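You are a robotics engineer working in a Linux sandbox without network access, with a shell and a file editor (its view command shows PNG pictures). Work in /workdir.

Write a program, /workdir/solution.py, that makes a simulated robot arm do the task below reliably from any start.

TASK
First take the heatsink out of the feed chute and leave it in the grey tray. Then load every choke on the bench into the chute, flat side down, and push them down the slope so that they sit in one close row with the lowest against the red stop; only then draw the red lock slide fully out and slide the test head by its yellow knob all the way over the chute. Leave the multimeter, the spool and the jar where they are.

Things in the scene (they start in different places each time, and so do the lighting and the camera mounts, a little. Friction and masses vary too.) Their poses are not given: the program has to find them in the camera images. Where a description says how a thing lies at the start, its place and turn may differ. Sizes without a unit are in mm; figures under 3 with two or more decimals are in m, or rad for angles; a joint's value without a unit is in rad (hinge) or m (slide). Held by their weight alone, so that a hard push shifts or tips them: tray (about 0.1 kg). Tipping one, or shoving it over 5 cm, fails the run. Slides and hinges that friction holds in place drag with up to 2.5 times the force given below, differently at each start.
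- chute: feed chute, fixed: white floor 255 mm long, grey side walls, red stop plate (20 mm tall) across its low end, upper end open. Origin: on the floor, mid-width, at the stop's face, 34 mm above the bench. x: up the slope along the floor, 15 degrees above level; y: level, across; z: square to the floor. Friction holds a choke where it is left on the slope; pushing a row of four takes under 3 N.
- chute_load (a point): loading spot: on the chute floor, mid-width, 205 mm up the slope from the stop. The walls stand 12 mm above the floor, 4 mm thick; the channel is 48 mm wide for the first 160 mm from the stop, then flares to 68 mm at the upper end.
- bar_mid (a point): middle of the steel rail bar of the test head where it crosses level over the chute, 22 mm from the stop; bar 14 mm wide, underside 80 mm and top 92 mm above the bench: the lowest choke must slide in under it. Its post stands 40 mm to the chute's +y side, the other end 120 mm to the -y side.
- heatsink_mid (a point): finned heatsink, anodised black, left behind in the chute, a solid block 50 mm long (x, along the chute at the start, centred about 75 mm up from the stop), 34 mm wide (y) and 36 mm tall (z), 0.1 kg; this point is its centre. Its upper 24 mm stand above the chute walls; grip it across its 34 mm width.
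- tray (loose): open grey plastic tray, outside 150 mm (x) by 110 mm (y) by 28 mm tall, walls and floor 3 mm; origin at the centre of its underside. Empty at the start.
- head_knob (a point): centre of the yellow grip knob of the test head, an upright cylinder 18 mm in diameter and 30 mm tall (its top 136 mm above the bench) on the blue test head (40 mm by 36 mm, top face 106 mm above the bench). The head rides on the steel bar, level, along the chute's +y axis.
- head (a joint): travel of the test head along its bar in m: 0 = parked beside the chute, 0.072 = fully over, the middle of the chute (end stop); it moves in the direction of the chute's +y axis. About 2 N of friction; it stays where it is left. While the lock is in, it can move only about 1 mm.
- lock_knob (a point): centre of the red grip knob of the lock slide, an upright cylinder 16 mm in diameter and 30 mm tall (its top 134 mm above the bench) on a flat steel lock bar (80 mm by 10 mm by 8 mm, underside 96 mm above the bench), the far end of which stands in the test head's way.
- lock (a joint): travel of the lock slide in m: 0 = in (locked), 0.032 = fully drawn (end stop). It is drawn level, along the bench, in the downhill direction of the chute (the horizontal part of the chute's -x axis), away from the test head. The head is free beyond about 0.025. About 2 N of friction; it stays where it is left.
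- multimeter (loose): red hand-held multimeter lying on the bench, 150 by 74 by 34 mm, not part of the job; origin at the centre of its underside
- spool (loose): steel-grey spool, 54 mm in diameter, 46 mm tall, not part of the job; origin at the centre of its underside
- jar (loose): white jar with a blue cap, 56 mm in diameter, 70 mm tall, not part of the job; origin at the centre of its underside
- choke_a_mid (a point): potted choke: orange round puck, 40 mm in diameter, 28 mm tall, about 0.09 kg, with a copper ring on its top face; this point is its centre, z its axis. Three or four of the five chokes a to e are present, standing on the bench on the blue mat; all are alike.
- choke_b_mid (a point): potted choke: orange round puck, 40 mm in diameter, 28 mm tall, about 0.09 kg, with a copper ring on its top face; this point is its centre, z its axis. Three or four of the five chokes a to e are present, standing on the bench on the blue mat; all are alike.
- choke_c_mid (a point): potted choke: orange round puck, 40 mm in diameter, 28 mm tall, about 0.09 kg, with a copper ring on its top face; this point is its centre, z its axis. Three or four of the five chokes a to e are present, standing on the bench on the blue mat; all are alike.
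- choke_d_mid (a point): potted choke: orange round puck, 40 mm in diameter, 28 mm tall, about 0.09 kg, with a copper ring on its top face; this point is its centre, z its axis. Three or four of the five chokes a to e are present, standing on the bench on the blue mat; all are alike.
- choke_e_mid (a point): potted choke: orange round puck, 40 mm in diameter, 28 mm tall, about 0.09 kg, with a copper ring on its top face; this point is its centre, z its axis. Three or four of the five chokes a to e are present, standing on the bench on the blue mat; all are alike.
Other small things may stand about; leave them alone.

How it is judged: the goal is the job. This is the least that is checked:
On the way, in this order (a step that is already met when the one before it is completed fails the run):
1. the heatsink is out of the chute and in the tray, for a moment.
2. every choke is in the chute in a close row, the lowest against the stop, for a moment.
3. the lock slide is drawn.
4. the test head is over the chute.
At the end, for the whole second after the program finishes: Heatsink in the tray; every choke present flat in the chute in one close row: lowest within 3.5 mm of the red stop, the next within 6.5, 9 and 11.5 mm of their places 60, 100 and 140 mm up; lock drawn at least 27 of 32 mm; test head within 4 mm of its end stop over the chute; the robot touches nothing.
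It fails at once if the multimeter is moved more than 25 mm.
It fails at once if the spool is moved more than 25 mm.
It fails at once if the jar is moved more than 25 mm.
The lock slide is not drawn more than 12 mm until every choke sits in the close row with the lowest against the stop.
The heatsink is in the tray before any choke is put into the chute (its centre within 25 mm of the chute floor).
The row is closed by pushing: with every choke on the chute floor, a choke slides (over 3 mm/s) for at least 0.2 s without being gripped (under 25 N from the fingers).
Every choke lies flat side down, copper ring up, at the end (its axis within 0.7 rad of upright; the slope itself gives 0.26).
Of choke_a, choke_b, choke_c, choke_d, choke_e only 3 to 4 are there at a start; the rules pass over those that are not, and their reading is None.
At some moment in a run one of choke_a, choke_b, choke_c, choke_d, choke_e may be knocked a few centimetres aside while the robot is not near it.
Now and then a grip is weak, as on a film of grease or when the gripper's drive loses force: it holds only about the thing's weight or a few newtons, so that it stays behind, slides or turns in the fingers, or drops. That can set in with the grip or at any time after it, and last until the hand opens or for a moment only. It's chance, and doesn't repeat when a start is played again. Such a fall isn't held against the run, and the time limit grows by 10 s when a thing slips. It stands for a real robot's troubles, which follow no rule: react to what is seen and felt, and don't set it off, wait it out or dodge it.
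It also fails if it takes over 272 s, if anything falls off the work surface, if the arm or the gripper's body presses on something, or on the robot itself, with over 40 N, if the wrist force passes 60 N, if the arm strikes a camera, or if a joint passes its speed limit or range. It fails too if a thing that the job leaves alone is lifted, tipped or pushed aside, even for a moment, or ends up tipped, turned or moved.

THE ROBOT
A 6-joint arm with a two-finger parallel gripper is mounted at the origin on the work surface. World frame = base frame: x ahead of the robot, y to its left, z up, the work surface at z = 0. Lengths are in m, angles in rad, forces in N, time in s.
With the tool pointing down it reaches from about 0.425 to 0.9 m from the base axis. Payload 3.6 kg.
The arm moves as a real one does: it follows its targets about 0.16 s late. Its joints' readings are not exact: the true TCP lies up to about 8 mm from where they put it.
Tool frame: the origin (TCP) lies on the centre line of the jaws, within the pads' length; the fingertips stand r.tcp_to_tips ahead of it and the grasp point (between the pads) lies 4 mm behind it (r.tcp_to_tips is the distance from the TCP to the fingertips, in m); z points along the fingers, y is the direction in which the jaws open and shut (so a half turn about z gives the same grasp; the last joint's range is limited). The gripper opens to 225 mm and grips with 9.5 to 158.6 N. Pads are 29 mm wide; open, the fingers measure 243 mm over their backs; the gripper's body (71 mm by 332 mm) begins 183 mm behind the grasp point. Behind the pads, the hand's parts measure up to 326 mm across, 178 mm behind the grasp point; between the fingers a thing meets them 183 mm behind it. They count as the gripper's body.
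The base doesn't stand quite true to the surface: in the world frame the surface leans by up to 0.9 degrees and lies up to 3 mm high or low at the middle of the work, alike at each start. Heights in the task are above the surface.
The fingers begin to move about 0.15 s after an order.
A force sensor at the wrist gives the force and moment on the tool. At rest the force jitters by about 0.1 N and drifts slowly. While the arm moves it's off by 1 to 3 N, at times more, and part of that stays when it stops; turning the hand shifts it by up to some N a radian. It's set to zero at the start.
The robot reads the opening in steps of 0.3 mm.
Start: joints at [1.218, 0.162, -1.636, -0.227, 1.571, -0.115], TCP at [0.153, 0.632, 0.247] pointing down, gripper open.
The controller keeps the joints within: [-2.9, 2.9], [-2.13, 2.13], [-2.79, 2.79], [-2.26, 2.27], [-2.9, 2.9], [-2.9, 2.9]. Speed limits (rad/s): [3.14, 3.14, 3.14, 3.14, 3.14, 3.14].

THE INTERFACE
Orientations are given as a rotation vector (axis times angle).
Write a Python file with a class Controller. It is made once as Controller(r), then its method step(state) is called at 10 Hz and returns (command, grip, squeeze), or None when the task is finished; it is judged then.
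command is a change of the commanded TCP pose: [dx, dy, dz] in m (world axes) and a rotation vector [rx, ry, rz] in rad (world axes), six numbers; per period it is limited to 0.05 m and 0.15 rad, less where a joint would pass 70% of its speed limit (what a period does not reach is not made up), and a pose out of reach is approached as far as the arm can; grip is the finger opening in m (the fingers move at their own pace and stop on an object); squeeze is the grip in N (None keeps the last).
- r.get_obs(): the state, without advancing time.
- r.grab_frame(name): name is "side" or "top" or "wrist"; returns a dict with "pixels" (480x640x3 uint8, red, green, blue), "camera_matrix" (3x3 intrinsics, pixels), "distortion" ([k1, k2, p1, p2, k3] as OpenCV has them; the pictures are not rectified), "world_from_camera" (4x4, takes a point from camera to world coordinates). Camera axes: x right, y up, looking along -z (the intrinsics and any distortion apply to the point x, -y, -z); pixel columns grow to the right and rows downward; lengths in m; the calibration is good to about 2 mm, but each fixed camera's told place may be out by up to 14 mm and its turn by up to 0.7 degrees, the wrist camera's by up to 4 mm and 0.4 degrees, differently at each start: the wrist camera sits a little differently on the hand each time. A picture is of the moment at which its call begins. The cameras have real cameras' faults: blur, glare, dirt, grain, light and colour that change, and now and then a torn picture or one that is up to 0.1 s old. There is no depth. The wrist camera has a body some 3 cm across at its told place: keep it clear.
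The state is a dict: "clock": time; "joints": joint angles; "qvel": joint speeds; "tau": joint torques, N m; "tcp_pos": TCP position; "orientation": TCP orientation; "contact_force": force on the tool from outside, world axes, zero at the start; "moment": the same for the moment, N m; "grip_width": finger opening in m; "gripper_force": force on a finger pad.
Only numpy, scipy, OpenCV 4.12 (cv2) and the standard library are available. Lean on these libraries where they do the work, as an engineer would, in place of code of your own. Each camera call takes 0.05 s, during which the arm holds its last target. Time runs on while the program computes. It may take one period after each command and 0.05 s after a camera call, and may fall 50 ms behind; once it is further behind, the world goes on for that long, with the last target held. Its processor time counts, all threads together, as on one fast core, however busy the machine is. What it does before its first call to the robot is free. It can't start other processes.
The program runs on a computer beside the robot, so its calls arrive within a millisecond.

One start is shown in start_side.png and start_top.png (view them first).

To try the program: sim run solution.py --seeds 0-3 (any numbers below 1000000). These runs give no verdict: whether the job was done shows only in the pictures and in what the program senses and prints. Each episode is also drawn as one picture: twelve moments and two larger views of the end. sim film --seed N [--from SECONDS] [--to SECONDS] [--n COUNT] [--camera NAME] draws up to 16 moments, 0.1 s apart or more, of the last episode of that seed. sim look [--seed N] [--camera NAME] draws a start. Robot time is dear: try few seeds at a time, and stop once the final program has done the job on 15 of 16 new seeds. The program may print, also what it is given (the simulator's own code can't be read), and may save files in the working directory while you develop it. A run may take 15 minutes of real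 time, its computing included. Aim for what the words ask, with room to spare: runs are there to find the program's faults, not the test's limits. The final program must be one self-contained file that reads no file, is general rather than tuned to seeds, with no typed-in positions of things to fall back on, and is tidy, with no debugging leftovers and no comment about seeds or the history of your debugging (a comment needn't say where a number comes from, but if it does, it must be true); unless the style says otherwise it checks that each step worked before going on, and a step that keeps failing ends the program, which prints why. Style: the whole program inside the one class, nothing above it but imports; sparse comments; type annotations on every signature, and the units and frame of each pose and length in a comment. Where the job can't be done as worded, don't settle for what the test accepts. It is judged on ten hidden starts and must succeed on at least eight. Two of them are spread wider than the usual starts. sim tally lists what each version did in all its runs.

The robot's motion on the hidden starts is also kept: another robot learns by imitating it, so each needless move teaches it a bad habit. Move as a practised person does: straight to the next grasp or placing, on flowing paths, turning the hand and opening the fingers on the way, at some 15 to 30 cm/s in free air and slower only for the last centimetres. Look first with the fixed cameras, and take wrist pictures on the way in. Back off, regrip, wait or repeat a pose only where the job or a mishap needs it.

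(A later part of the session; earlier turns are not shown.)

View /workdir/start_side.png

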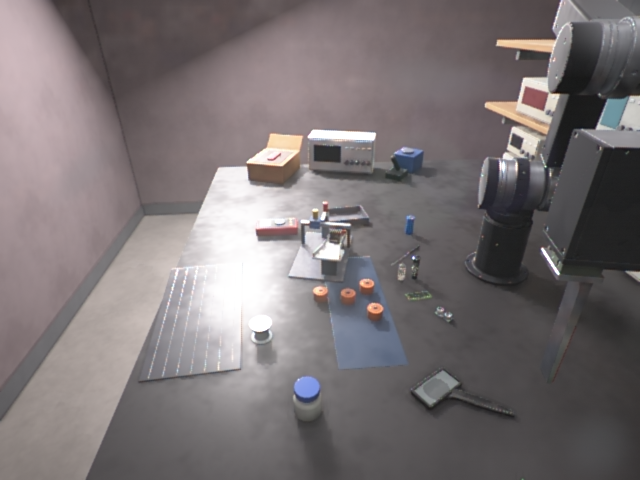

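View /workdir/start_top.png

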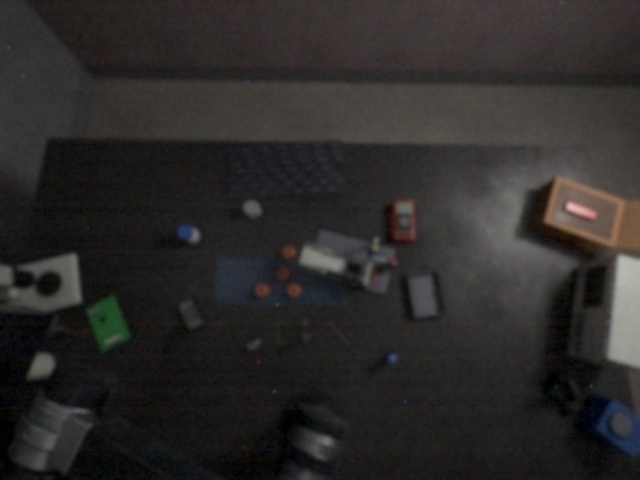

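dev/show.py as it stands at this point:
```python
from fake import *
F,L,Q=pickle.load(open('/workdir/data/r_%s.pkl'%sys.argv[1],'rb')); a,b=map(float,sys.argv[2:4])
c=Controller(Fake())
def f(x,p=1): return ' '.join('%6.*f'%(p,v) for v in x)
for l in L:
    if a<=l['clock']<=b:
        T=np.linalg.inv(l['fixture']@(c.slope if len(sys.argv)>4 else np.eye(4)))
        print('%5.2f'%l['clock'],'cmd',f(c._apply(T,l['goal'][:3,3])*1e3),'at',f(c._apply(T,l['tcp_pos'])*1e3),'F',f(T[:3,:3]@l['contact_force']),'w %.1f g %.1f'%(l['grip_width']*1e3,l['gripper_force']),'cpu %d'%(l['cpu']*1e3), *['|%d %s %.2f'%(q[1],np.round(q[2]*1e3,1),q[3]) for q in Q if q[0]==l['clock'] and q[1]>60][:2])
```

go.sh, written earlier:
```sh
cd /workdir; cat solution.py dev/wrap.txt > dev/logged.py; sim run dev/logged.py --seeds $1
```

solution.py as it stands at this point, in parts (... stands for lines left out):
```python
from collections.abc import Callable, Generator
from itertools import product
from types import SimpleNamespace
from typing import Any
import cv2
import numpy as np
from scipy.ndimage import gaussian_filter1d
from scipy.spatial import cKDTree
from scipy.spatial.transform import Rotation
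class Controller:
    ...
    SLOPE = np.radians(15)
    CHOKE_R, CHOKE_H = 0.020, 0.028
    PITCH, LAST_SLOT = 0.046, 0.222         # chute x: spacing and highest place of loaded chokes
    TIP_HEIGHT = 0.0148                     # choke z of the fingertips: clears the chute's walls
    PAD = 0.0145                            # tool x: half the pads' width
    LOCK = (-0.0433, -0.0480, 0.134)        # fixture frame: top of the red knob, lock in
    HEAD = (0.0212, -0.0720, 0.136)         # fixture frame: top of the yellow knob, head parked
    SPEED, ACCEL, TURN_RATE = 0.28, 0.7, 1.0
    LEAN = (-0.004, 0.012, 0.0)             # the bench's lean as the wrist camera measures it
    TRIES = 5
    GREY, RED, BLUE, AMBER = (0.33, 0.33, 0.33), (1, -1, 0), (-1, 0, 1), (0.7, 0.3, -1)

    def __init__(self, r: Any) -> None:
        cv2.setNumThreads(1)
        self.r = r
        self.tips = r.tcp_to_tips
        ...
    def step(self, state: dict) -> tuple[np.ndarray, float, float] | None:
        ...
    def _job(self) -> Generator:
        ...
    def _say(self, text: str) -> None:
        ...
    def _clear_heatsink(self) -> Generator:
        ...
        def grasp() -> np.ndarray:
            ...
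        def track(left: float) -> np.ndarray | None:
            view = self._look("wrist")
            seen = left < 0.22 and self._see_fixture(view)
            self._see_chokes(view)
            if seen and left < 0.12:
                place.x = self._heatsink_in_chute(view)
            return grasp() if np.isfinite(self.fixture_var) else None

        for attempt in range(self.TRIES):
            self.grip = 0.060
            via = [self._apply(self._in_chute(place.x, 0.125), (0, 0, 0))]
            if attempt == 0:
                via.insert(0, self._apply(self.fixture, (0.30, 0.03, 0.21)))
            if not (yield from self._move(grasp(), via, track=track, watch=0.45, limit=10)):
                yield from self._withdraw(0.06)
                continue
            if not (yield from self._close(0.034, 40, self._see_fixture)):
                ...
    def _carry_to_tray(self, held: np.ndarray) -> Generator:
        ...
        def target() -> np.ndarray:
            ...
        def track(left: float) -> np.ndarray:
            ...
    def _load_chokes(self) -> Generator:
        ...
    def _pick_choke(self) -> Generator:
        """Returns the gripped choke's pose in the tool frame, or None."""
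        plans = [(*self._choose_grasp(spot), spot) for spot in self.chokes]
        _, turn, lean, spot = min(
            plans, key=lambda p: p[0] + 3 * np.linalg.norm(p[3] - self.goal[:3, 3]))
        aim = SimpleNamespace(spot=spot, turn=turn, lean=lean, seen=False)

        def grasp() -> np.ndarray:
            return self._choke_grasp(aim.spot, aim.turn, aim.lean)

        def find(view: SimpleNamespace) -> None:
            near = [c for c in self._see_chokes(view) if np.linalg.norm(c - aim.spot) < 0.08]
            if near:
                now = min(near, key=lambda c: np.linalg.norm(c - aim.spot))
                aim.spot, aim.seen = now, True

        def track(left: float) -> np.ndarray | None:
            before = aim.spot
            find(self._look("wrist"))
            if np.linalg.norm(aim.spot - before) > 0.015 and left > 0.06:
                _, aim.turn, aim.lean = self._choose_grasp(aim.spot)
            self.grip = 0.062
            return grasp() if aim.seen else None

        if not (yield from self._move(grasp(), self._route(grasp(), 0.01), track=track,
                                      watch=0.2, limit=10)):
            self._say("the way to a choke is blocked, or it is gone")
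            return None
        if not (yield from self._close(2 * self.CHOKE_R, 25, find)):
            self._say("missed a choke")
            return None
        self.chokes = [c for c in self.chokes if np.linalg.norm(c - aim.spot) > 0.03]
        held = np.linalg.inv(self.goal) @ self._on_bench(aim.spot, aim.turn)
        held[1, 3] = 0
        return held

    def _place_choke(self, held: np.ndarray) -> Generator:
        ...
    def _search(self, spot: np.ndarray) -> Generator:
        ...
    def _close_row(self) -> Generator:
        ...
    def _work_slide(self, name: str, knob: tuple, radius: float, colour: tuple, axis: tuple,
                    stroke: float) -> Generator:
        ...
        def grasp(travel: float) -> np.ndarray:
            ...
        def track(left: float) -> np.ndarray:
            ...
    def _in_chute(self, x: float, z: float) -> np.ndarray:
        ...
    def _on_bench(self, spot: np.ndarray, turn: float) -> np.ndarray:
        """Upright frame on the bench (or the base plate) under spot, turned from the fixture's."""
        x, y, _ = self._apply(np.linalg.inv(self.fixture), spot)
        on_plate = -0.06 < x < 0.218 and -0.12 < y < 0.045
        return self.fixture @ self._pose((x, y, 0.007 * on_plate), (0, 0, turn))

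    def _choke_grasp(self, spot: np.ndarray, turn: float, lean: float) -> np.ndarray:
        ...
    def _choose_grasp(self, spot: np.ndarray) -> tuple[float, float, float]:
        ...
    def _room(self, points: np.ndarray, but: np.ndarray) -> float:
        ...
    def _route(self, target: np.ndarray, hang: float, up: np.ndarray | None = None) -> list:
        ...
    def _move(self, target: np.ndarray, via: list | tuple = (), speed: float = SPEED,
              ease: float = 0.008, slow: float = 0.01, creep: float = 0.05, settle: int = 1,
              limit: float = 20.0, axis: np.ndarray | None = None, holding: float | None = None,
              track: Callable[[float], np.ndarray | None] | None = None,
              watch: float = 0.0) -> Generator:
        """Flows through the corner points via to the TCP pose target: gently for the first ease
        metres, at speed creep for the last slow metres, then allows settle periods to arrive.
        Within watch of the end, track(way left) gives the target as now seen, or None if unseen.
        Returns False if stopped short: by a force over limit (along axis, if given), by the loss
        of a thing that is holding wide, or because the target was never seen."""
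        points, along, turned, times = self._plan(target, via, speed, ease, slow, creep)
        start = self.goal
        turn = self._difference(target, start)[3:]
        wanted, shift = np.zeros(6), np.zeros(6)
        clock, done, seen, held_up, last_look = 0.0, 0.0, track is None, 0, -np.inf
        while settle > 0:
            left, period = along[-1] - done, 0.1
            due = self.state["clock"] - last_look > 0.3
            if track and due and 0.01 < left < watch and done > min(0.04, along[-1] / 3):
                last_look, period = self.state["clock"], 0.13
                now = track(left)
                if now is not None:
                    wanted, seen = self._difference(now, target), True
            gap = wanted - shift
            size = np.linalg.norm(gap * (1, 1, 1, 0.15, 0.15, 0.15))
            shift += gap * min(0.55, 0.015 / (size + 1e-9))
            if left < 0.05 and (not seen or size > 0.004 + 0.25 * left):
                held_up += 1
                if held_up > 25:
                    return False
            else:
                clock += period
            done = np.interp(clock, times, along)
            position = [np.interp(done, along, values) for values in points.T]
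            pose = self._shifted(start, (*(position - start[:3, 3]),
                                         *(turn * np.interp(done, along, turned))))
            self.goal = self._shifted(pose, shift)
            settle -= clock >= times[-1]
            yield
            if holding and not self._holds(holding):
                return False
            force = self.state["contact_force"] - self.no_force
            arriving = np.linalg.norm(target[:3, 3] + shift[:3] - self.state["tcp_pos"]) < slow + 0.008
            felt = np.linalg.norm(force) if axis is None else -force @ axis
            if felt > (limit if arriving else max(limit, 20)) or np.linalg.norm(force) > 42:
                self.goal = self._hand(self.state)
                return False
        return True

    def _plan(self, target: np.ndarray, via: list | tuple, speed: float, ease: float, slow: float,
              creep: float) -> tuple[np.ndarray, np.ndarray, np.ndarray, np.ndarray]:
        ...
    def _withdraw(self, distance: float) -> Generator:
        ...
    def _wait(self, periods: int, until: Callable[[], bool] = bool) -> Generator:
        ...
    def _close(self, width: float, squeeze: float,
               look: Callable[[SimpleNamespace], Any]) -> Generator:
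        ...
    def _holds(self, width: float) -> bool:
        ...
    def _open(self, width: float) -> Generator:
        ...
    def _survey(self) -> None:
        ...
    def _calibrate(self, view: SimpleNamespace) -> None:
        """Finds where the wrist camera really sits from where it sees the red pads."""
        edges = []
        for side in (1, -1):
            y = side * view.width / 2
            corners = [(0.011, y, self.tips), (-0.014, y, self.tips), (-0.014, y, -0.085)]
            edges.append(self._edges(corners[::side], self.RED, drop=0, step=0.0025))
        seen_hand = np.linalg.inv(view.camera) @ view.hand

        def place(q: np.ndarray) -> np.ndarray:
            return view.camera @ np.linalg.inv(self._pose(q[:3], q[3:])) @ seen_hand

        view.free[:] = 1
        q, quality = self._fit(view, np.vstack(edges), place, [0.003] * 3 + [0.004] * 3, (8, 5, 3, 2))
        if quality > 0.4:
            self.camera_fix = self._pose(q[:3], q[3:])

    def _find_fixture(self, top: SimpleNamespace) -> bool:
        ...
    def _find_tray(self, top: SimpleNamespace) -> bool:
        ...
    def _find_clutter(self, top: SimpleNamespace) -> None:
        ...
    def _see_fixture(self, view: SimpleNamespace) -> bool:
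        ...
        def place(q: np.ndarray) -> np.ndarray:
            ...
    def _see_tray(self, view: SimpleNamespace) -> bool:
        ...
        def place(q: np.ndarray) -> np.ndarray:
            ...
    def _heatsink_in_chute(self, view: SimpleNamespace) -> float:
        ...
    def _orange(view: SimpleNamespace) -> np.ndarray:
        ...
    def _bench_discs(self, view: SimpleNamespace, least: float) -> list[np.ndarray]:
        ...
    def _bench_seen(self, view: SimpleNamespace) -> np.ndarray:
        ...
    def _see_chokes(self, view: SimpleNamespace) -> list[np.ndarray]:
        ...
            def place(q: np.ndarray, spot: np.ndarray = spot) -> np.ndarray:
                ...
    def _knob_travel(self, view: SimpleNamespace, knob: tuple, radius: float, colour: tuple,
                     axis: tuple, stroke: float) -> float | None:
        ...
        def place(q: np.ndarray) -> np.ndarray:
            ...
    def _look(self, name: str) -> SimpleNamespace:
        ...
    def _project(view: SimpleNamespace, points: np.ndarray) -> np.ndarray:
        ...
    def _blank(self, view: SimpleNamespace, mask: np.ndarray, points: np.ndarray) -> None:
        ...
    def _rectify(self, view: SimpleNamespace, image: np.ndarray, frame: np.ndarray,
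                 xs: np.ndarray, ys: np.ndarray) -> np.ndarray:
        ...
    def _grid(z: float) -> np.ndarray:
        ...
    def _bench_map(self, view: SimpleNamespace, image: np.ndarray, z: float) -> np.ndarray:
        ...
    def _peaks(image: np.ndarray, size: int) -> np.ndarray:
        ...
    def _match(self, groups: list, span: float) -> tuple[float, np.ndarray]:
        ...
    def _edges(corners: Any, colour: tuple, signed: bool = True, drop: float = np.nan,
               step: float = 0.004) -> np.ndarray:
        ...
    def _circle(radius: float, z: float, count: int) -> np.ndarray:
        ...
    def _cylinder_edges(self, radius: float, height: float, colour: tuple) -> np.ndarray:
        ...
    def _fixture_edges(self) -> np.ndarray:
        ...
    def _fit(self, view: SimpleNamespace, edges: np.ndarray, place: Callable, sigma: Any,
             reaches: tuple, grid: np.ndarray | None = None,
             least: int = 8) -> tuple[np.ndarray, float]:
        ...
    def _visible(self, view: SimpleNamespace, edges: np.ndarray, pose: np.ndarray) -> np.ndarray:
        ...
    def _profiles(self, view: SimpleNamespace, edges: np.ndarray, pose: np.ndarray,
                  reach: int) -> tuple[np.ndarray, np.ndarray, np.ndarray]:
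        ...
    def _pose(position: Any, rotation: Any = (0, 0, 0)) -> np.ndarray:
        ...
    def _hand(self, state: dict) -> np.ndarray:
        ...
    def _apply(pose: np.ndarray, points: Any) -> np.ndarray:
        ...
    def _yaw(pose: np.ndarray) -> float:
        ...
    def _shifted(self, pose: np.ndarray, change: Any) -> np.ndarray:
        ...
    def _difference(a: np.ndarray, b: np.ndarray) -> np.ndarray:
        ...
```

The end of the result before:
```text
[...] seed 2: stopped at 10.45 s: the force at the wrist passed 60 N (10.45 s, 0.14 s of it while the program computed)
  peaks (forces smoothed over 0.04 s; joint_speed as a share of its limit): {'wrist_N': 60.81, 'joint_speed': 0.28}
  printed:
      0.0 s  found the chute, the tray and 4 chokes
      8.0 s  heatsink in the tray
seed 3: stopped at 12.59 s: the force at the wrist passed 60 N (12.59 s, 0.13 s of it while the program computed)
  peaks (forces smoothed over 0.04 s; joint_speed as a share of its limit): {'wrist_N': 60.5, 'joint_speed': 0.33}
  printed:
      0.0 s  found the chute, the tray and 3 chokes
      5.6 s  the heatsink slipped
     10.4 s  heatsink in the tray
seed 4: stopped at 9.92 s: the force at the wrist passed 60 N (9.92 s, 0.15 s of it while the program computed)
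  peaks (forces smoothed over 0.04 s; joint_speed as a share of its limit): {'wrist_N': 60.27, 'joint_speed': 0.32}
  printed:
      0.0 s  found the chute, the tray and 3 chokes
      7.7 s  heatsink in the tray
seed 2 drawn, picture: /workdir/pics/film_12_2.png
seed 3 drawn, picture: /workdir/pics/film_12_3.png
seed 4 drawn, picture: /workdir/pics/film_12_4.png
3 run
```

```bash
cd /workdir; sim film --seed 4 --from 8.4 --to 9.92 --n 12 --camera wrist
```

```text
picture: /workdir/pics/part_0_4.png
```

View /workdir/pics/part_0_4.png

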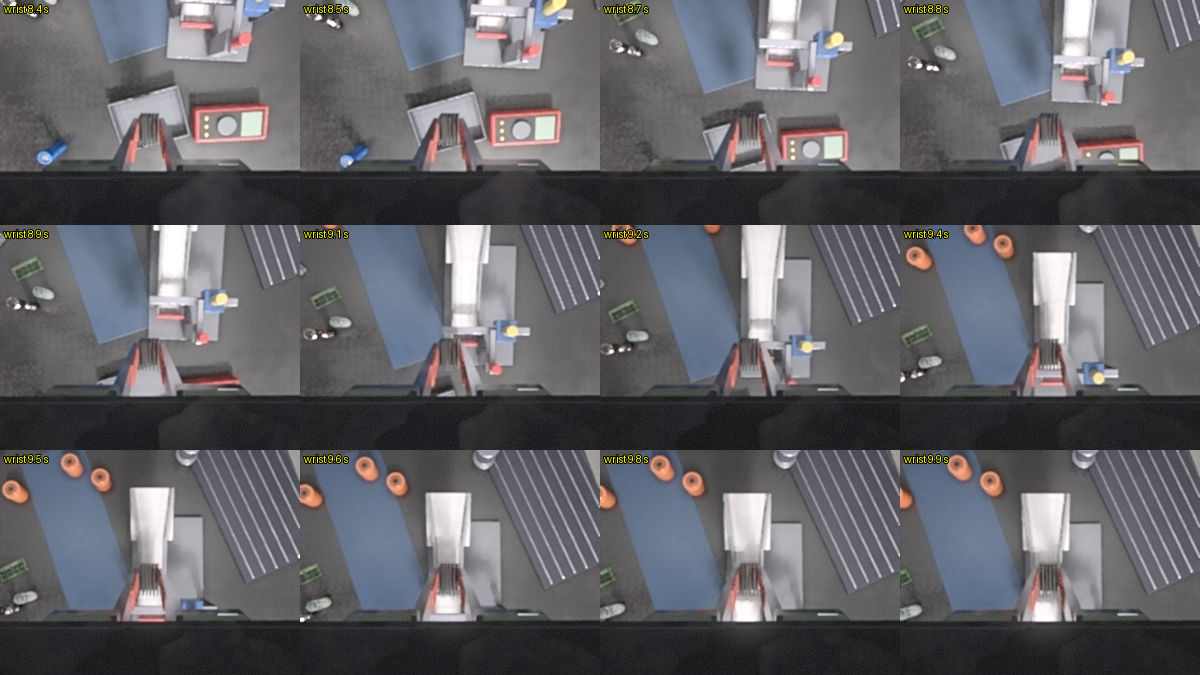

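```bash
cd /workdir; sed -i 's/^        s.grip=.002/        yield from s._withdraw(.07); s.grip=.002/' dev/touch.txt; cat solution.py dev/wrap.txt dev/touch.txt > dev/touch.py; sim run dev/touch.py --seeds 2-4
```

```text
seed 2: stopped at 13.24 s: the force at the wrist passed 60 N (13.24 s, 0.15 s of it while the program computed)
  peaks (forces smoothed over 0.04 s; joint_speed as a share of its limit): {'wrist_N': 60.19, 'joint_speed': 0.28}
  printed:
      0.0 s  found the chute, the tray and 4 chokes
      8.0 s  heatsink in the tray
    touch (0.12, 0) [0.6122 0.0046 0.0691] tips at 0.0034 [0.0099 0.004  0.9999] -0.0064
    touch (0.21, 0) [0.6122 0.0048 0.069 ] tips at 0.0037 [0.0088 0.0043 1.    ] -0.0067
seed 3: stopped at 12.82 s: the force at the wrist passed 60 N (12.82 s, 0.12 s of it while the program computed)
  peaks (forces smoothed over 0.04 s; joint_speed as a share of its limit): {'wrist_N': 63.14, 'joint_speed': 0.33}
  printed:
      0.0 s  found the chute, the tray and 3 chokes
      7.7 s  heatsink in the tray
    touch (0.12, 0) [0.632  0.0627 0.0681] tips at 0.0039 [0.0109 0.004  0.9999] -0.008
    touch (0.21, 0) [0.6319 0.0628 0.0681] tips at 0.0042 [0.0102 0.0041 0.9999] -0.0083
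seed 4: stopped at 12.82 s: the force at the wrist passed 60 N (12.82 s, 0.16 s of it while the program computed)
  peaks (forces smoothed over 0.04 s; joint_speed as a share of its limit): {'wrist_N': 62.15, 'joint_speed': 0.32}
  printed:
      0.0 s  found the chute, the tray and 3 chokes
      7.7 s  heatsink in the tray
    touch (0.12, 0) [0.5927 0.0208 0.0689] tips at 0.0032 [0.0121 0.004  0.9999] -0.0063
    touch (0.21, 0) [0.5927 0.021  0.0688] tips at 0.0033 [0.0119 0.0042 0.9999] -0.0065
seed 2 drawn, picture: /workdir/pics/film_15_2.png
seed 3 drawn, picture: /workdir/pics/film_15_3.png
seed 4 drawn, picture: /workdir/pics/film_15_4.png
3 run
```

```bash
cd /workdir; python3 - <<'E'
s=open('solution.py').read()
def rep(a,b):
    global s
    assert s.count(a)>=1,a
    s=s.replace(a,b)
rep("""            if felt > (limit if arriving else max(limit, 20)) or np.linalg.norm(force) > 42:
""","""            loaded = min(loaded, np.linalg.norm(force))
            too_hard = felt > (limit if arriving else max(limit, 20)) or np.linalg.norm(force) > 42
            if too_hard and np.linalg.norm(force) > loaded + 2:
""")
rep("""        wanted, shift = np.zeros(6), np.zeros(6)
""","""        wanted, shift = np.zeros(6), np.zeros(6)
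        loaded = np.linalg.norm(self.state["contact_force"] - self.no_force)
""")
rep("self._close(0.034, 40,","self._close(0.034, 16,")
rep("self._close(2 * self.CHOKE_R, 25,","self._close(2 * self.CHOKE_R, 14,")
open('solution.py','w').write(s)
E
sed -i 's/P(.008)/P(.009)/g; s/creep=.005/creep=.003/' dev/touch.txt; cat solution.py dev/wrap.txt dev/touch.txt > dev/touch.py; sim run dev/touch.py --seeds 4-5
```

```text
seed 4: ran (38.39 s, 0.14 s of it while the program computed)
  peaks (forces smoothed over 0.04 s; joint_speed as a share of its limit): {'wrist_N': 38.45, 'joint_speed': 0.35}
  printed:
      0.0 s  found the chute, the tray and 3 chokes
      7.7 s  heatsink in the tray
    touch (0.12, 0) [0.5926 0.0208 0.0689] tips at 0.0033 [0.0122 0.004  0.9999] -0.0063
    touch (0.21, 0) [0.6215 0.1029 0.0909] tips at 0.0026 [0.0127 0.0042 0.9999] -0.0062
    touch (0.0, 0.11) [ 0.4498 -0.05    0.0054] tips at 0.0024 [0.0127 0.0042 0.9999] -0.0062
    touch (0.15, 0.1) [ 0.4497 -0.05    0.0055] tips at 0.0025 [0.0127 0.0042 0.9999] -0.0062
    touch (0.3, 0.04) [0.536  0.08   0.0031] tips at 0.0018 [0.0127 0.0042 0.9999] -0.0062
    touch (0.42, 0.12) [ 0.58    0.3496 -0.0007] tips at -0.0003 [0.0127 0.0042 0.9999] -0.0062
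    touch (0.25, 0.22) [0.4292 0.2224 0.002 ] tips at -0.0001 [0.0127 0.0042 0.9999] -0.0062
    Giving up at 37.1 s: end
    log 223373578
seed 5: stopped at 13.84 s: the force at the wrist passed 60 N (13.84 s, 0.13 s of it while the program computed)
  peaks (forces smoothed over 0.04 s; joint_speed as a share of its limit): {'wrist_N': 63.72, 'joint_speed': 0.36}
  printed:
      0.0 s  found the chute, the tray and 3 chokes
      7.7 s  heatsink in the tray
    touch (0.12, 0) [ 0.595  -0.0241  0.0697] tips at 0.0034 [0.012  0.0044 0.9999] -0.0057
    touch (0.21, 0) [ 0.595  -0.0239  0.0697] tips at 0.0035 [0.0119 0.0044 0.9999] -0.0059
seed 4 drawn, picture: /workdir/pics/film_17_4.png
seed 5 drawn, picture: /workdir/pics/film_17_5.png
2 run
```

```bash
cd /workdir; python3 dev/show.py 223373578 3.5 8.5 ; echo;  python3 dev/show.py 223373578 10.5 13.5 c;echo;  python3 dev/show.py 223373578 19.5 23.5
```

```text
 3.59 cmd   71.3    4.9  175.8 at  133.4   14.7  195.0 F    3.8    0.9    1.3 w 60.1 g 0.0 cpu 0
 3.69 cmd   56.0    1.8  162.5 at  108.4    9.9  189.6 F   -0.5   -0.4    0.4 w 60.1 g 0.0 cpu 0
 3.79 cmd   55.1    0.3  138.9 at   82.8    6.9  183.1 F   -1.9    0.4    1.3 w 60.1 g 0.0 cpu 48 |293 [ 0.7 -0.6 -0.9 -0.1  0.2  1.2] 0.97
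 3.94 cmd   62.2    0.0  116.6 at   59.6    1.9  169.1 F   -2.7    0.3    2.9 w 60.1 g 0.0 cpu 0
 4.04 cmd   67.4   -0.0  100.5 at   56.1   -0.5  152.4 F   -3.0   -0.4    0.5 w 60.1 g 0.0 cpu 0
 4.14 cmd   69.7    0.0   89.3 at   57.3   -1.5  131.0 F   -1.7   -0.4   -1.6 w 60.1 g 0.0 cpu 42 |293 [ 0.5 -0.5  0.2  0.   0.   1.6] 0.99
 4.29 cmd   70.6    0.0   84.3 at   62.3   -1.3  107.7 F    0.2    0.1   -1.7 w 60.1 g 0.0 cpu 0
 4.39 cmd   71.5    0.0   80.5 at   64.5   -1.9   98.3 F    0.3   -0.0   -1.1 w 60.1 g 0.0 cpu 0
 4.49 cmd   71.6    0.0   80.1 at   66.3   -1.7   90.8 F   -0.3    0.1   -0.8 w 60.1 g 0.0 cpu 0
 4.59 cmd   71.6    0.0   80.1 at   68.7   -1.2   85.4 F    0.7   -0.1   -1.0 w 60.1 g 0.0 cpu 0
 4.69 cmd   71.6    0.0   80.1 at   70.2   -0.7   82.5 F    0.3   -0.2   -0.5 w 60.1 g 0.0 cpu 0
 4.79 cmd   71.7    0.9   80.3 at   71.2    0.4   81.7 F    0.0   -0.3    0.0 w 57.2 g 0.0 cpu 24 |293 [ 0.7 -0.4 -0.2 -0.  -0.2  1.7] 0.97
 4.94 cmd   71.7    0.9   80.3 at   71.8    0.6   81.2 F    0.3   -0.3   -0.1 w 38.9 g 0.0 cpu 0
 5.04 cmd   71.0    0.9   82.9 at   71.8    0.6   81.1 F   -2.3    2.1    4.6 w 34.0 g 16.0 cpu 0
 5.14 cmd   69.6    0.9   88.3 at   71.8    0.6   81.1 F   -2.7    2.5    5.7 w 34.0 g 16.0 cpu 0
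 5.24 cmd   67.2    0.9   97.3 at   71.8    0.6   81.1 F   -2.2   -5.5    5.8 w 34.0 g 16.0 cpu 0
 5.34 cmd   63.1    0.9  112.3 at   71.8    4.4   81.5 F   -0.4    0.9   -3.5 w 34.0 g 16.0 cpu 0
 5.44 cmd   53.1    2.8  128.0 at   70.6    5.9   88.4 F    0.5    0.6   -2.6 w 34.0 g 16.0 cpu 0
 5.54 cmd   33.5    8.5  137.9 at   67.3    5.1  101.2 F    1.2   -0.5   -2.3 w 34.0 g 16.0 cpu 0
 5.64 cmd    7.3   16.9  141.7 at   60.5    5.9  116.1 F    2.9   -1.1    0.2 w 34.0 g 16.0 cpu 0
 5.74 cmd  -19.2   25.8  141.6 at   47.1    9.2  128.7 F    4.2   -2.0    1.6 w 34.0 g 16.0 cpu 0
 5.84 cmd  -45.8   34.7  141.3 at   23.4   14.3  136.3 F    0.3    1.2   -1.1 w 34.0 g 16.0 cpu 0
 5.94 cmd  -72.3   43.5  141.0 at   -2.5   18.6  142.0 F   -0.3   -1.2    0.7 w 34.0 g 16.0 cpu 0
 6.04 cmd  -98.9   52.4  140.7 at  -29.1   27.0  142.5 F   -0.1   -0.5   -1.0 w 34.0 g 16.0 cpu 0
 6.14 cmd -133.4   64.0  137.9 at  -55.6   35.8  142.2 F    0.3   -0.3   -1.8 w 34.0 g 16.0 cpu 20 |132 [0. 0. 0.] 0.00
 6.29 cmd -157.2   71.9  130.2 at  -90.5   47.8  141.5 F    2.7   -1.1    0.7 w 34.0 g 16.0 cpu 0
 6.39 cmd -172.3   77.0  116.0 at -116.3   59.0  137.7 F   -0.4    0.4   -0.4 w 34.0 g 16.0 cpu 0
 6.49 cmd -185.1   76.8   86.2 at -141.6   68.0  131.5 F   -1.5    0.5    1.1 w 34.0 g 16.0 cpu 23 |132 [-2.8  9.7 63.8] 0.94
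 6.64 cmd -187.4   75.5   63.5 at -165.8   74.4  119.4 F    0.2    1.4    4.5 w 34.0 g 16.0 cpu 0
 6.74 cmd -188.4   74.9   47.8 at -176.7   74.3  100.3 F   -1.2    0.8    0.2 w 34.0 g 16.0 cpu 0
 6.84 cmd -189.4   74.7   37.6 at -182.5   74.5   77.2 F   -0.2   -0.2   -2.8 w 34.0 g 16.0 cpu 20 |132 [ 0.3  1.  -4.3] 0.92
 6.99 cmd -189.9   74.5   32.6 at -185.1   74.6   53.8 F    0.6   -0.4   -1.4 w 34.0 g 16.0 cpu 0
 7.09 cmd -190.1   74.5   29.2 at -186.2   74.0   44.8 F   -0.3   -0.2   -1.8 w 34.0 g 16.0 cpu 0
 7.19 cmd -190.2   74.5   29.1 at -187.0   73.8   38.0 F    0.0   -0.2   -1.4 w 34.0 g 16.0 cpu 0
 7.29 cmd -190.2   74.4   29.1 at -188.1   73.8   33.3 F    0.0   -0.4   -1.4 w 34.0 g 16.0 cpu 0
 7.39 cmd -188.3   73.6   31.6 at -188.3   73.6   31.6 F    8.1    6.2   13.9 w 34.0 g 16.0 cpu 0
 7.49 cmd -188.3   73.6   31.6 at -188.4   73.6   31.2 F    6.1    4.1   12.1 w 34.0 g 16.0 cpu 0
 7.59 cmd -188.3   73.6   31.6 at -188.5   73.6   31.2 F   -0.9   -0.4    1.7 w 36.9 g 0.0 cpu 0
 7.69 cmd -188.3   73.6   34.3 at -188.4   73.6   31.2 F    0.5   -0.2    0.3 w 48.0 g 0.0 cpu 0
 7.79 cmd -188.3   73.6   40.1 at -188.3   74.0   30.9 F    0.2   -1.3   -0.9 w 51.5 g 0.0 cpu 0
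 7.89 cmd -188.4   73.6   51.4 at -187.5   76.5   31.2 F    0.6   -0.8   -0.1 w 54.9 g 0.0 cpu 0
 7.99 cmd -188.4   73.7   69.7 at -187.1   77.7   35.3 F    0.9    0.8   -2.0 w 59.5 g 0.0 cpu 0
 8.09 cmd -188.5   73.7   87.3 at -187.5   76.8   45.2 F   -0.5   -0.1   -2.1 w 60.1 g 0.0 cpu 0
 8.19 cmd -188.5   73.8   97.9 at -187.8   76.5   59.9 F   -0.7   -0.2   -0.5 w 60.1 g 0.0 cpu 0
 8.29 cmd -188.5   73.8  101.5 at -188.1   76.0   76.6 F    0.3   -0.1    1.8 w 60.1 g 0.0 cpu 0
 8.39 cmd -188.5   73.8  101.6 at -188.4   75.8   89.8 F    0.3    0.6    2.1 w 60.1 g 0.0 cpu 0
 8.49 cmd -188.5   73.8  104.3 at -188.5   75.8   96.9 F    0.4    0.5    1.7 w 60.1 g 0.0 cpu 0

10.59 cmd  120.0   -0.0   17.0 at  120.4   -2.4   23.5 F   -0.3    0.3   -1.2 w 2.0 g 0.0 cpu 0
10.69 cmd  120.0   -0.0   17.0 at  120.3   -1.3   20.0 F   -0.2    0.1   -0.4 w 2.0 g 0.0 cpu 0
10.79 cmd  120.0   -0.0   17.0 at  120.4   -0.8   18.7 F   -0.1   -0.0   -0.2 w 2.0 g 0.0 cpu 0
10.89 cmd  120.2   -0.1   17.3 at  120.7   -0.5   18.6 F    0.1    0.1    0.3 w 2.0 g 0.0 cpu 13 |293 [-0.1 -0.1 -0.6 -0.1 -0.2 -1. ] 1.00
11.04 cmd  120.2   -0.1   17.2 at  120.7   -0.2   18.1 F    0.1    0.3    0.1 w 2.0 g 0.0 cpu 0
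11.14 cmd  120.2   -0.1   17.0 at  120.7   -0.2   17.9 F    0.1   -0.1    0.2 w 2.0 g 0.0 cpu 0
11.24 cmd  120.2   -0.1   16.9 at  120.7   -0.1   17.7 F    0.1    0.3    0.2 w 2.0 g 0.0 cpu 0
11.34 cmd  120.2   -0.1   16.7 at  120.7   -0.1   17.5 F    0.2    0.2    0.3 w 2.0 g 0.0 cpu 0
11.44 cmd  120.2   -0.1   16.4 at  120.6   -0.1   17.4 F    0.2    0.2    0.3 w 2.0 g 0.0 cpu 0
11.54 cmd  120.2   -0.1   16.1 at  120.6   -0.1   17.2 F    0.2    0.2    0.1 w 2.0 g 0.0 cpu 0
11.64 cmd  120.2   -0.1   15.8 at  120.6   -0.1   16.9 F    0.1   -0.1    0.1 w 2.0 g 0.0 cpu 0
11.74 cmd  120.2   -0.1   15.5 at  120.6   -0.1   16.6 F    0.3    0.1    0.2 w 2.0 g 0.0 cpu 0
11.84 cmd  120.2   -0.1   15.2 at  120.6   -0.1   16.3 F    0.2   -0.1    0.3 w 2.0 g 0.0 cpu 0
11.94 cmd  120.2   -0.1   14.9 at  120.6   -0.1   16.0 F    0.1   -0.2    0.4 w 2.0 g 0.0 cpu 0
12.04 cmd  120.2   -0.1   14.6 at  120.6   -0.1   15.7 F    0.0   -0.1    0.0 w 2.0 g 0.0 cpu 0
12.14 cmd  120.2   -0.1   14.3 at  120.6   -0.1   15.4 F    0.0   -0.2    0.2 w 2.0 g 0.0 cpu 0
12.24 cmd  120.2   -0.1   14.0 at  120.6   -0.1   15.1 F    0.4   -0.1   -0.0 w 2.0 g 0.0 cpu 0
12.34 cmd  120.2   -0.0   13.7 at  120.6   -0.1   14.8 F    0.4   -0.1    0.3 w 2.0 g 0.0 cpu 0
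12.44 cmd  120.2   -0.0   13.4 at  120.6   -0.1   14.5 F    0.2    0.1    0.2 w 2.0 g 0.0 cpu 0
12.54 cmd  120.2   -0.0   13.1 at  120.6   -0.1   14.2 F   -0.0   -0.1    0.2 w 2.0 g 0.0 cpu 0
12.64 cmd  120.2   -0.0   12.8 at  120.6   -0.1   13.9 F    0.2    0.1    0.2 w 2.0 g 0.0 cpu 0
12.74 cmd  120.1   -0.0   12.5 at  120.6   -0.1   13.6 F    0.1   -0.0    0.2 w 2.0 g 0.0 cpu 0
12.84 cmd  120.1   -0.0   12.2 at  120.6   -0.1   13.3 F    0.1   -0.1    0.3 w 2.0 g 0.0 cpu 0
12.94 cmd  120.1   -0.0   11.9 at  120.6   -0.0   13.0 F   -0.0    0.1    0.2 w 2.0 g 0.0 cpu 0
13.04 cmd  120.1   -0.0   11.6 at  120.6   -0.1   12.7 F    0.2   -0.1    0.3 w 2.0 g 0.0 cpu 0
13.14 cmd  120.1   -0.0   11.3 at  120.6   -0.0   12.4 F    0.3   -0.0    0.3 w 2.0 g 0.0 cpu 0
13.24 cmd  120.1   -0.0   11.0 at  120.6   -0.0   12.1 F    0.2    0.1    0.3 w 2.0 g 0.0 cpu 0
13.34 cmd  120.1   -0.0   10.7 at  120.6   -0.1   11.8 F    0.2    0.2    0.4 w 2.0 g 0.0 cpu 0
13.44 cmd  120.1   -0.0   10.4 at  120.6   -0.0   11.5 F    0.3   -0.1    0.4 w 2.0 g 0.0 cpu 0

19.59 cmd    0.0  110.0   51.4 at    6.8  105.3  114.2 F   -0.4    1.4    3.1 w 2.0 g 0.0 cpu 0
19.69 cmd    0.0  110.0   35.7 at    1.9  106.8   89.1 F   -1.1    0.2   -0.2 w 2.0 g 0.0 cpu 0
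19.79 cmd    0.0  110.0   27.0 at    0.6  107.6   65.1 F    0.1    0.7   -1.7 w 2.0 g 0.0 cpu 0
19.89 cmd    0.0  110.0   22.0 at    0.2  108.2   46.6 F    0.1   -0.3   -1.7 w 2.0 g 0.0 cpu 0
19.99 cmd    0.0  110.0   17.7 at    0.1  108.5   34.5 F   -0.1   -0.4   -1.0 w 2.0 g 0.0 cpu 0
20.09 cmd    0.0  110.0   17.0 at    0.0  108.5   27.3 F   -0.1    0.0   -0.3 w 2.0 g 0.0 cpu 0
20.19 cmd    0.0  110.0   17.0 at   -0.0  108.5   22.3 F    0.1   -0.0   -0.3 w 2.0 g 0.0 cpu 0
20.29 cmd    0.0  110.0   17.0 at   -0.0  109.0   19.5 F   -0.0   -0.0   -0.2 w 2.0 g 0.0 cpu 0
20.39 cmd    0.0  110.0   17.0 at    0.2  109.4   18.4 F    0.2    0.0    0.3 w 2.0 g 0.0 cpu 0
20.49 cmd    0.0  110.0   16.9 at    0.3  109.6   18.0 F    0.2    0.2    0.4 w 2.0 g 0.0 cpu 0
20.59 cmd    0.0  110.0   16.7 at    0.4  109.8   17.8 F    0.1   -0.2    0.5 w 2.0 g 0.0 cpu 0
20.69 cmd    0.0  110.0   16.6 at    0.4  109.9   17.6 F    0.2   -0.2    0.3 w 2.0 g 0.0 cpu 0
20.79 cmd    0.0  110.0   16.4 at    0.4  109.9   17.4 F    0.1    0.2    0.3 w 2.0 g 0.0 cpu 0
20.89 cmd    0.0  110.0   16.2 at    0.4  110.0   17.2 F    0.2   -0.1    0.3 w 2.0 g 0.0 cpu 0
20.99 cmd    0.0  110.0   15.9 at    0.4  110.0   17.0 F    0.1    0.0    0.4 w 2.0 g 0.0 cpu 0
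21.09 cmd    0.0  110.0   15.6 at    0.4  110.0   16.8 F    0.1    0.0    0.3 w 2.0 g 0.0 cpu 0
21.19 cmd    0.0  110.0   15.3 at    0.2  110.0   16.5 F    0.0    0.3    0.4 w 2.0 g 0.0 cpu 0
21.29 cmd    0.0  110.0   15.0 at    0.2  110.0   16.2 F   -0.2    0.3    0.7 w 2.0 g 0.0 cpu 0
21.39 cmd    0.0  110.0   14.7 at    0.2  110.0   15.9 F    0.2    0.2    0.6 w 2.0 g 0.0 cpu 0
21.49 cmd    0.0  110.0   14.4 at    0.2  110.0   15.6 F    0.2    0.3    0.5 w 2.0 g 0.0 cpu 0
21.59 cmd    0.0  110.0   14.1 at    0.2  110.0   15.3 F    0.1    0.2    0.6 w 2.0 g 0.0 cpu 0
21.69 cmd    0.0  110.0   13.8 at    0.2  110.0   15.0 F    0.2    0.2    0.6 w 2.0 g 0.0 cpu 0
21.79 cmd    0.0  110.0   13.5 at    0.2  110.0   14.7 F    0.2   -0.0    0.7 w 2.0 g 0.0 cpu 0
21.89 cmd    0.0  110.0   13.2 at    0.2  110.0   14.5 F    0.2    0.1    0.3 w 2.0 g 0.0 cpu 0
21.99 cmd    0.0  110.0   12.9 at    0.2  110.0   14.1 F    0.2    0.2    0.6 w 2.0 g 0.0 cpu 0
22.09 cmd    0.0  110.0   12.6 at    0.2  110.0   13.8 F    0.1   -0.2    0.3 w 2.0 g 0.0 cpu 0
22.19 cmd    0.0  110.0   12.3 at    0.2  110.0   13.5 F    0.3   -0.1    0.4 w 2.0 g 0.0 cpu 0
22.29 cmd    0.0  110.0   12.0 at    0.2  110.0   13.2 F    0.1   -0.2    0.4 w 2.0 g 0.0 cpu 0
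22.39 cmd    0.0  110.0   11.7 at    0.2  110.0   12.9 F    0.2   -0.1    0.5 w 2.0 g 0.0 cpu 0
22.49 cmd    0.0  110.0   11.4 at    0.2  110.0   12.6 F    0.3    0.1    0.6 w 2.0 g 0.0 cpu 0
22.59 cmd    0.0  110.0   11.1 at    0.2  110.0   12.3 F    0.1   -0.0    0.3 w 2.0 g 0.0 cpu 0
22.69 cmd    0.0  110.0   10.8 at    0.2  110.0   12.0 F    0.1    0.0    0.2 w 2.0 g 0.0 cpu 0
22.79 cmd    0.0  110.0   10.5 at    0.2  110.0   11.7 F    0.3   -0.0    0.4 w 2.0 g 0.0 cpu 0
22.89 cmd    0.0  110.0   10.2 at    0.2  110.0   11.4 F   -0.1   -0.1    0.5 w 2.0 g 0.0 cpu 0
22.99 cmd    0.0  110.0    9.9 at    0.2  110.0   11.1 F    0.2    0.1    0.4 w 2.0 g 0.0 cpu 0
23.09 cmd    0.0  110.0    9.6 at    0.2  110.0   10.8 F    0.0    0.2    0.5 w 2.0 g 0.0 cpu 0
23.19 cmd    0.0  110.0    9.3 at    0.2  110.0   10.5 F    0.2   -0.0    0.5 w 2.0 g 0.0 cpu 0
23.29 cmd    0.2  109.9   13.2 at    0.2  109.9   10.4 F   -1.1   16.1   26.5 w 2.0 g 13.0 cpu 0
23.39 cmd    3.7  109.7   10.2 at    0.2  109.9   10.4 F   -1.7   20.1   33.7 w 2.0 g 16.7 cpu 0
23.49 cmd    0.2  110.0   13.2 at    0.2  110.0   10.5 F   -2.3   -3.0    4.7 w 2.0 g 2.3 cpu 0
```

```bash
cd /workdir; python3 - <<'E'
s=open('solution.py').read()
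def rep(a,b):
    global s
    assert s.count(a)>=1,a
    s=s.replace(a,b)
rep("""    LEAN = (-0.004, 0.012, 0.0)             # the bench's lean as the wrist camera measures it
""","""    LEAN = (-0.004, 0.012, 0.0)             # rotation vector of the bench as the wrist camera sees it
    BENCH_GRADE = (-0.006, -0.0135)         # its dz/dx and dz/dy by touch, in the arm's readings
    RANGE_GAIN = 1.0103                     # camera-to-TCP distance: by touch over by the pads' image
""")
rep("""            self.camera_fix = self._pose(q[:3], q[3:])
""","""            camera = view.camera @ self._pose(q[:3], q[3:])
            camera[:3, 3] += (self.RANGE_GAIN - 1) * (camera[:3, 3] - view.hand[:3, 3])
            self.camera_fix = np.linalg.inv(view.camera) @ camera
""")
rep("""        return self.fixture @ self._pose((x, y, 0.007 * on_plate), (0, 0, turn))
""","""        frame = self.fixture @ self._pose((x, y, 0), (0, 0, turn))
        middle = self._apply(self.fixture, (0.1, 0, 0))
        frame[2, 3] = middle[2] + (frame[:2, 3] - middle[:2]) @ self.BENCH_GRADE + 0.007 * on_plate
        return frame
""")
open('solution.py','w').write(s)
s=open('dev/wrap.txt').read()
s=s.replace("        if o is None:","        if np.linalg.norm(st['contact_force'])>35: pickle.dump((s.frames,s.log,s.fits),open('/workdir/data/r_%s.pkl'%s.tag,'wb')); print('log',s.tag,st['clock'],st['contact_force'])\n        if o is None:")
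open('dev/wrap.txt','w').write(s)
E
rm data/r_*; bash dev/go.sh 0-3
```

```text
seed 0: ran (43.05 s, 0.15 s of it while the program computed)
  peaks (forces smoothed over 0.04 s; joint_speed as a share of its limit): {'wrist_N': 28.52, 'joint_speed': 0.39}
  printed:
      0.0 s  found the chute, the tray and 3 chokes
      5.8 s  the heatsink slipped
     10.4 s  heatsink in the tray
     13.6 s  a choke slipped
     19.1 s  choke 1 of 3 in the chute
     24.4 s  choke 2 of 3 in the chute
     29.9 s  choke 3 of 3 in the chute
     33.6 s  row closed
     37.3 s  lock at 0.030251505079376458
     41.0 s  head at 0.07184672346126733
     41.8 s  done
    log 223462108
seed 1: ran (38.56 s, 0.16 s of it while the program computed)
  peaks (forces smoothed over 0.04 s; joint_speed as a share of its limit): {'wrist_N': 46.3, 'joint_speed': 0.38}
  printed:
      0.0 s  found the chute, the tray and 3 chokes
      7.5 s  heatsink in the tray
     12.4 s  choke 1 of 3 in the chute
     15.2 s  a choke slipped
     20.6 s  choke 2 of 3 in the chute
     26.3 s  choke 3 of 3 in the chute
    log 223462138 26.6583 [-17.05914995 -42.28121941  32.92442838]
     28.5 s  row closed
     32.8 s  lock at 0.029706400678338008
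     36.5 s  head at 0.07169163542954808
     37.3 s  done
    log 223462138
seed 2: ran (41.78 s, 0.13 s of it while the program computed)
  peaks (forces smoothed over 0.04 s; joint_speed as a share of its limit): {'wrist_N': 29.94, 'joint_speed': 0.36}
  printed:
      0.0 s  found the chute, the tray and 4 chokes
      8.0 s  heatsink in the tray
     12.7 s  choke 1 of 4 in the chute
     17.2 s  choke 2 of 4 in the chute
     22.7 s  choke 3 of 4 in the chute
     28.9 s  choke 4 of 4 in the chute
     32.2 s  row closed
     35.9 s  lock at 0.029663857117914694
     39.7 s  head at 0.07169504308108694
     40.5 s  done
    log 223462014
seed 3: ran (45.4 s, 0.15 s of it while the program computed)
  peaks (forces smoothed over 0.04 s; joint_speed as a share of its limit): {'wrist_N': 22.0, 'joint_speed': 0.36}
  printed:
      0.0 s  found the chute, the tray and 3 chokes
      7.7 s  heatsink in the tray
     12.7 s  choke 1 of 3 in the chute
     18.0 s  choke 2 of 3 in the chute
     24.2 s  choke 3 of 3 in the chute
     27.9 s  row closed
     31.5 s  lock at 0.029251278357558762
     40.6 s  lock at 0.029228598080396764
    Giving up at 44.1 s: the lock did not reach its end stop
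    log 223461995
seed 0 drawn, picture: /workdir/pics/film_21_0.png
seed 1 drawn, picture: /workdir/pics/film_21_1.png
seed 2 drawn, picture: /workdir/pics/film_21_2.png
seed 3 drawn, picture: /workdir/pics/film_21_3.png
4 run
```

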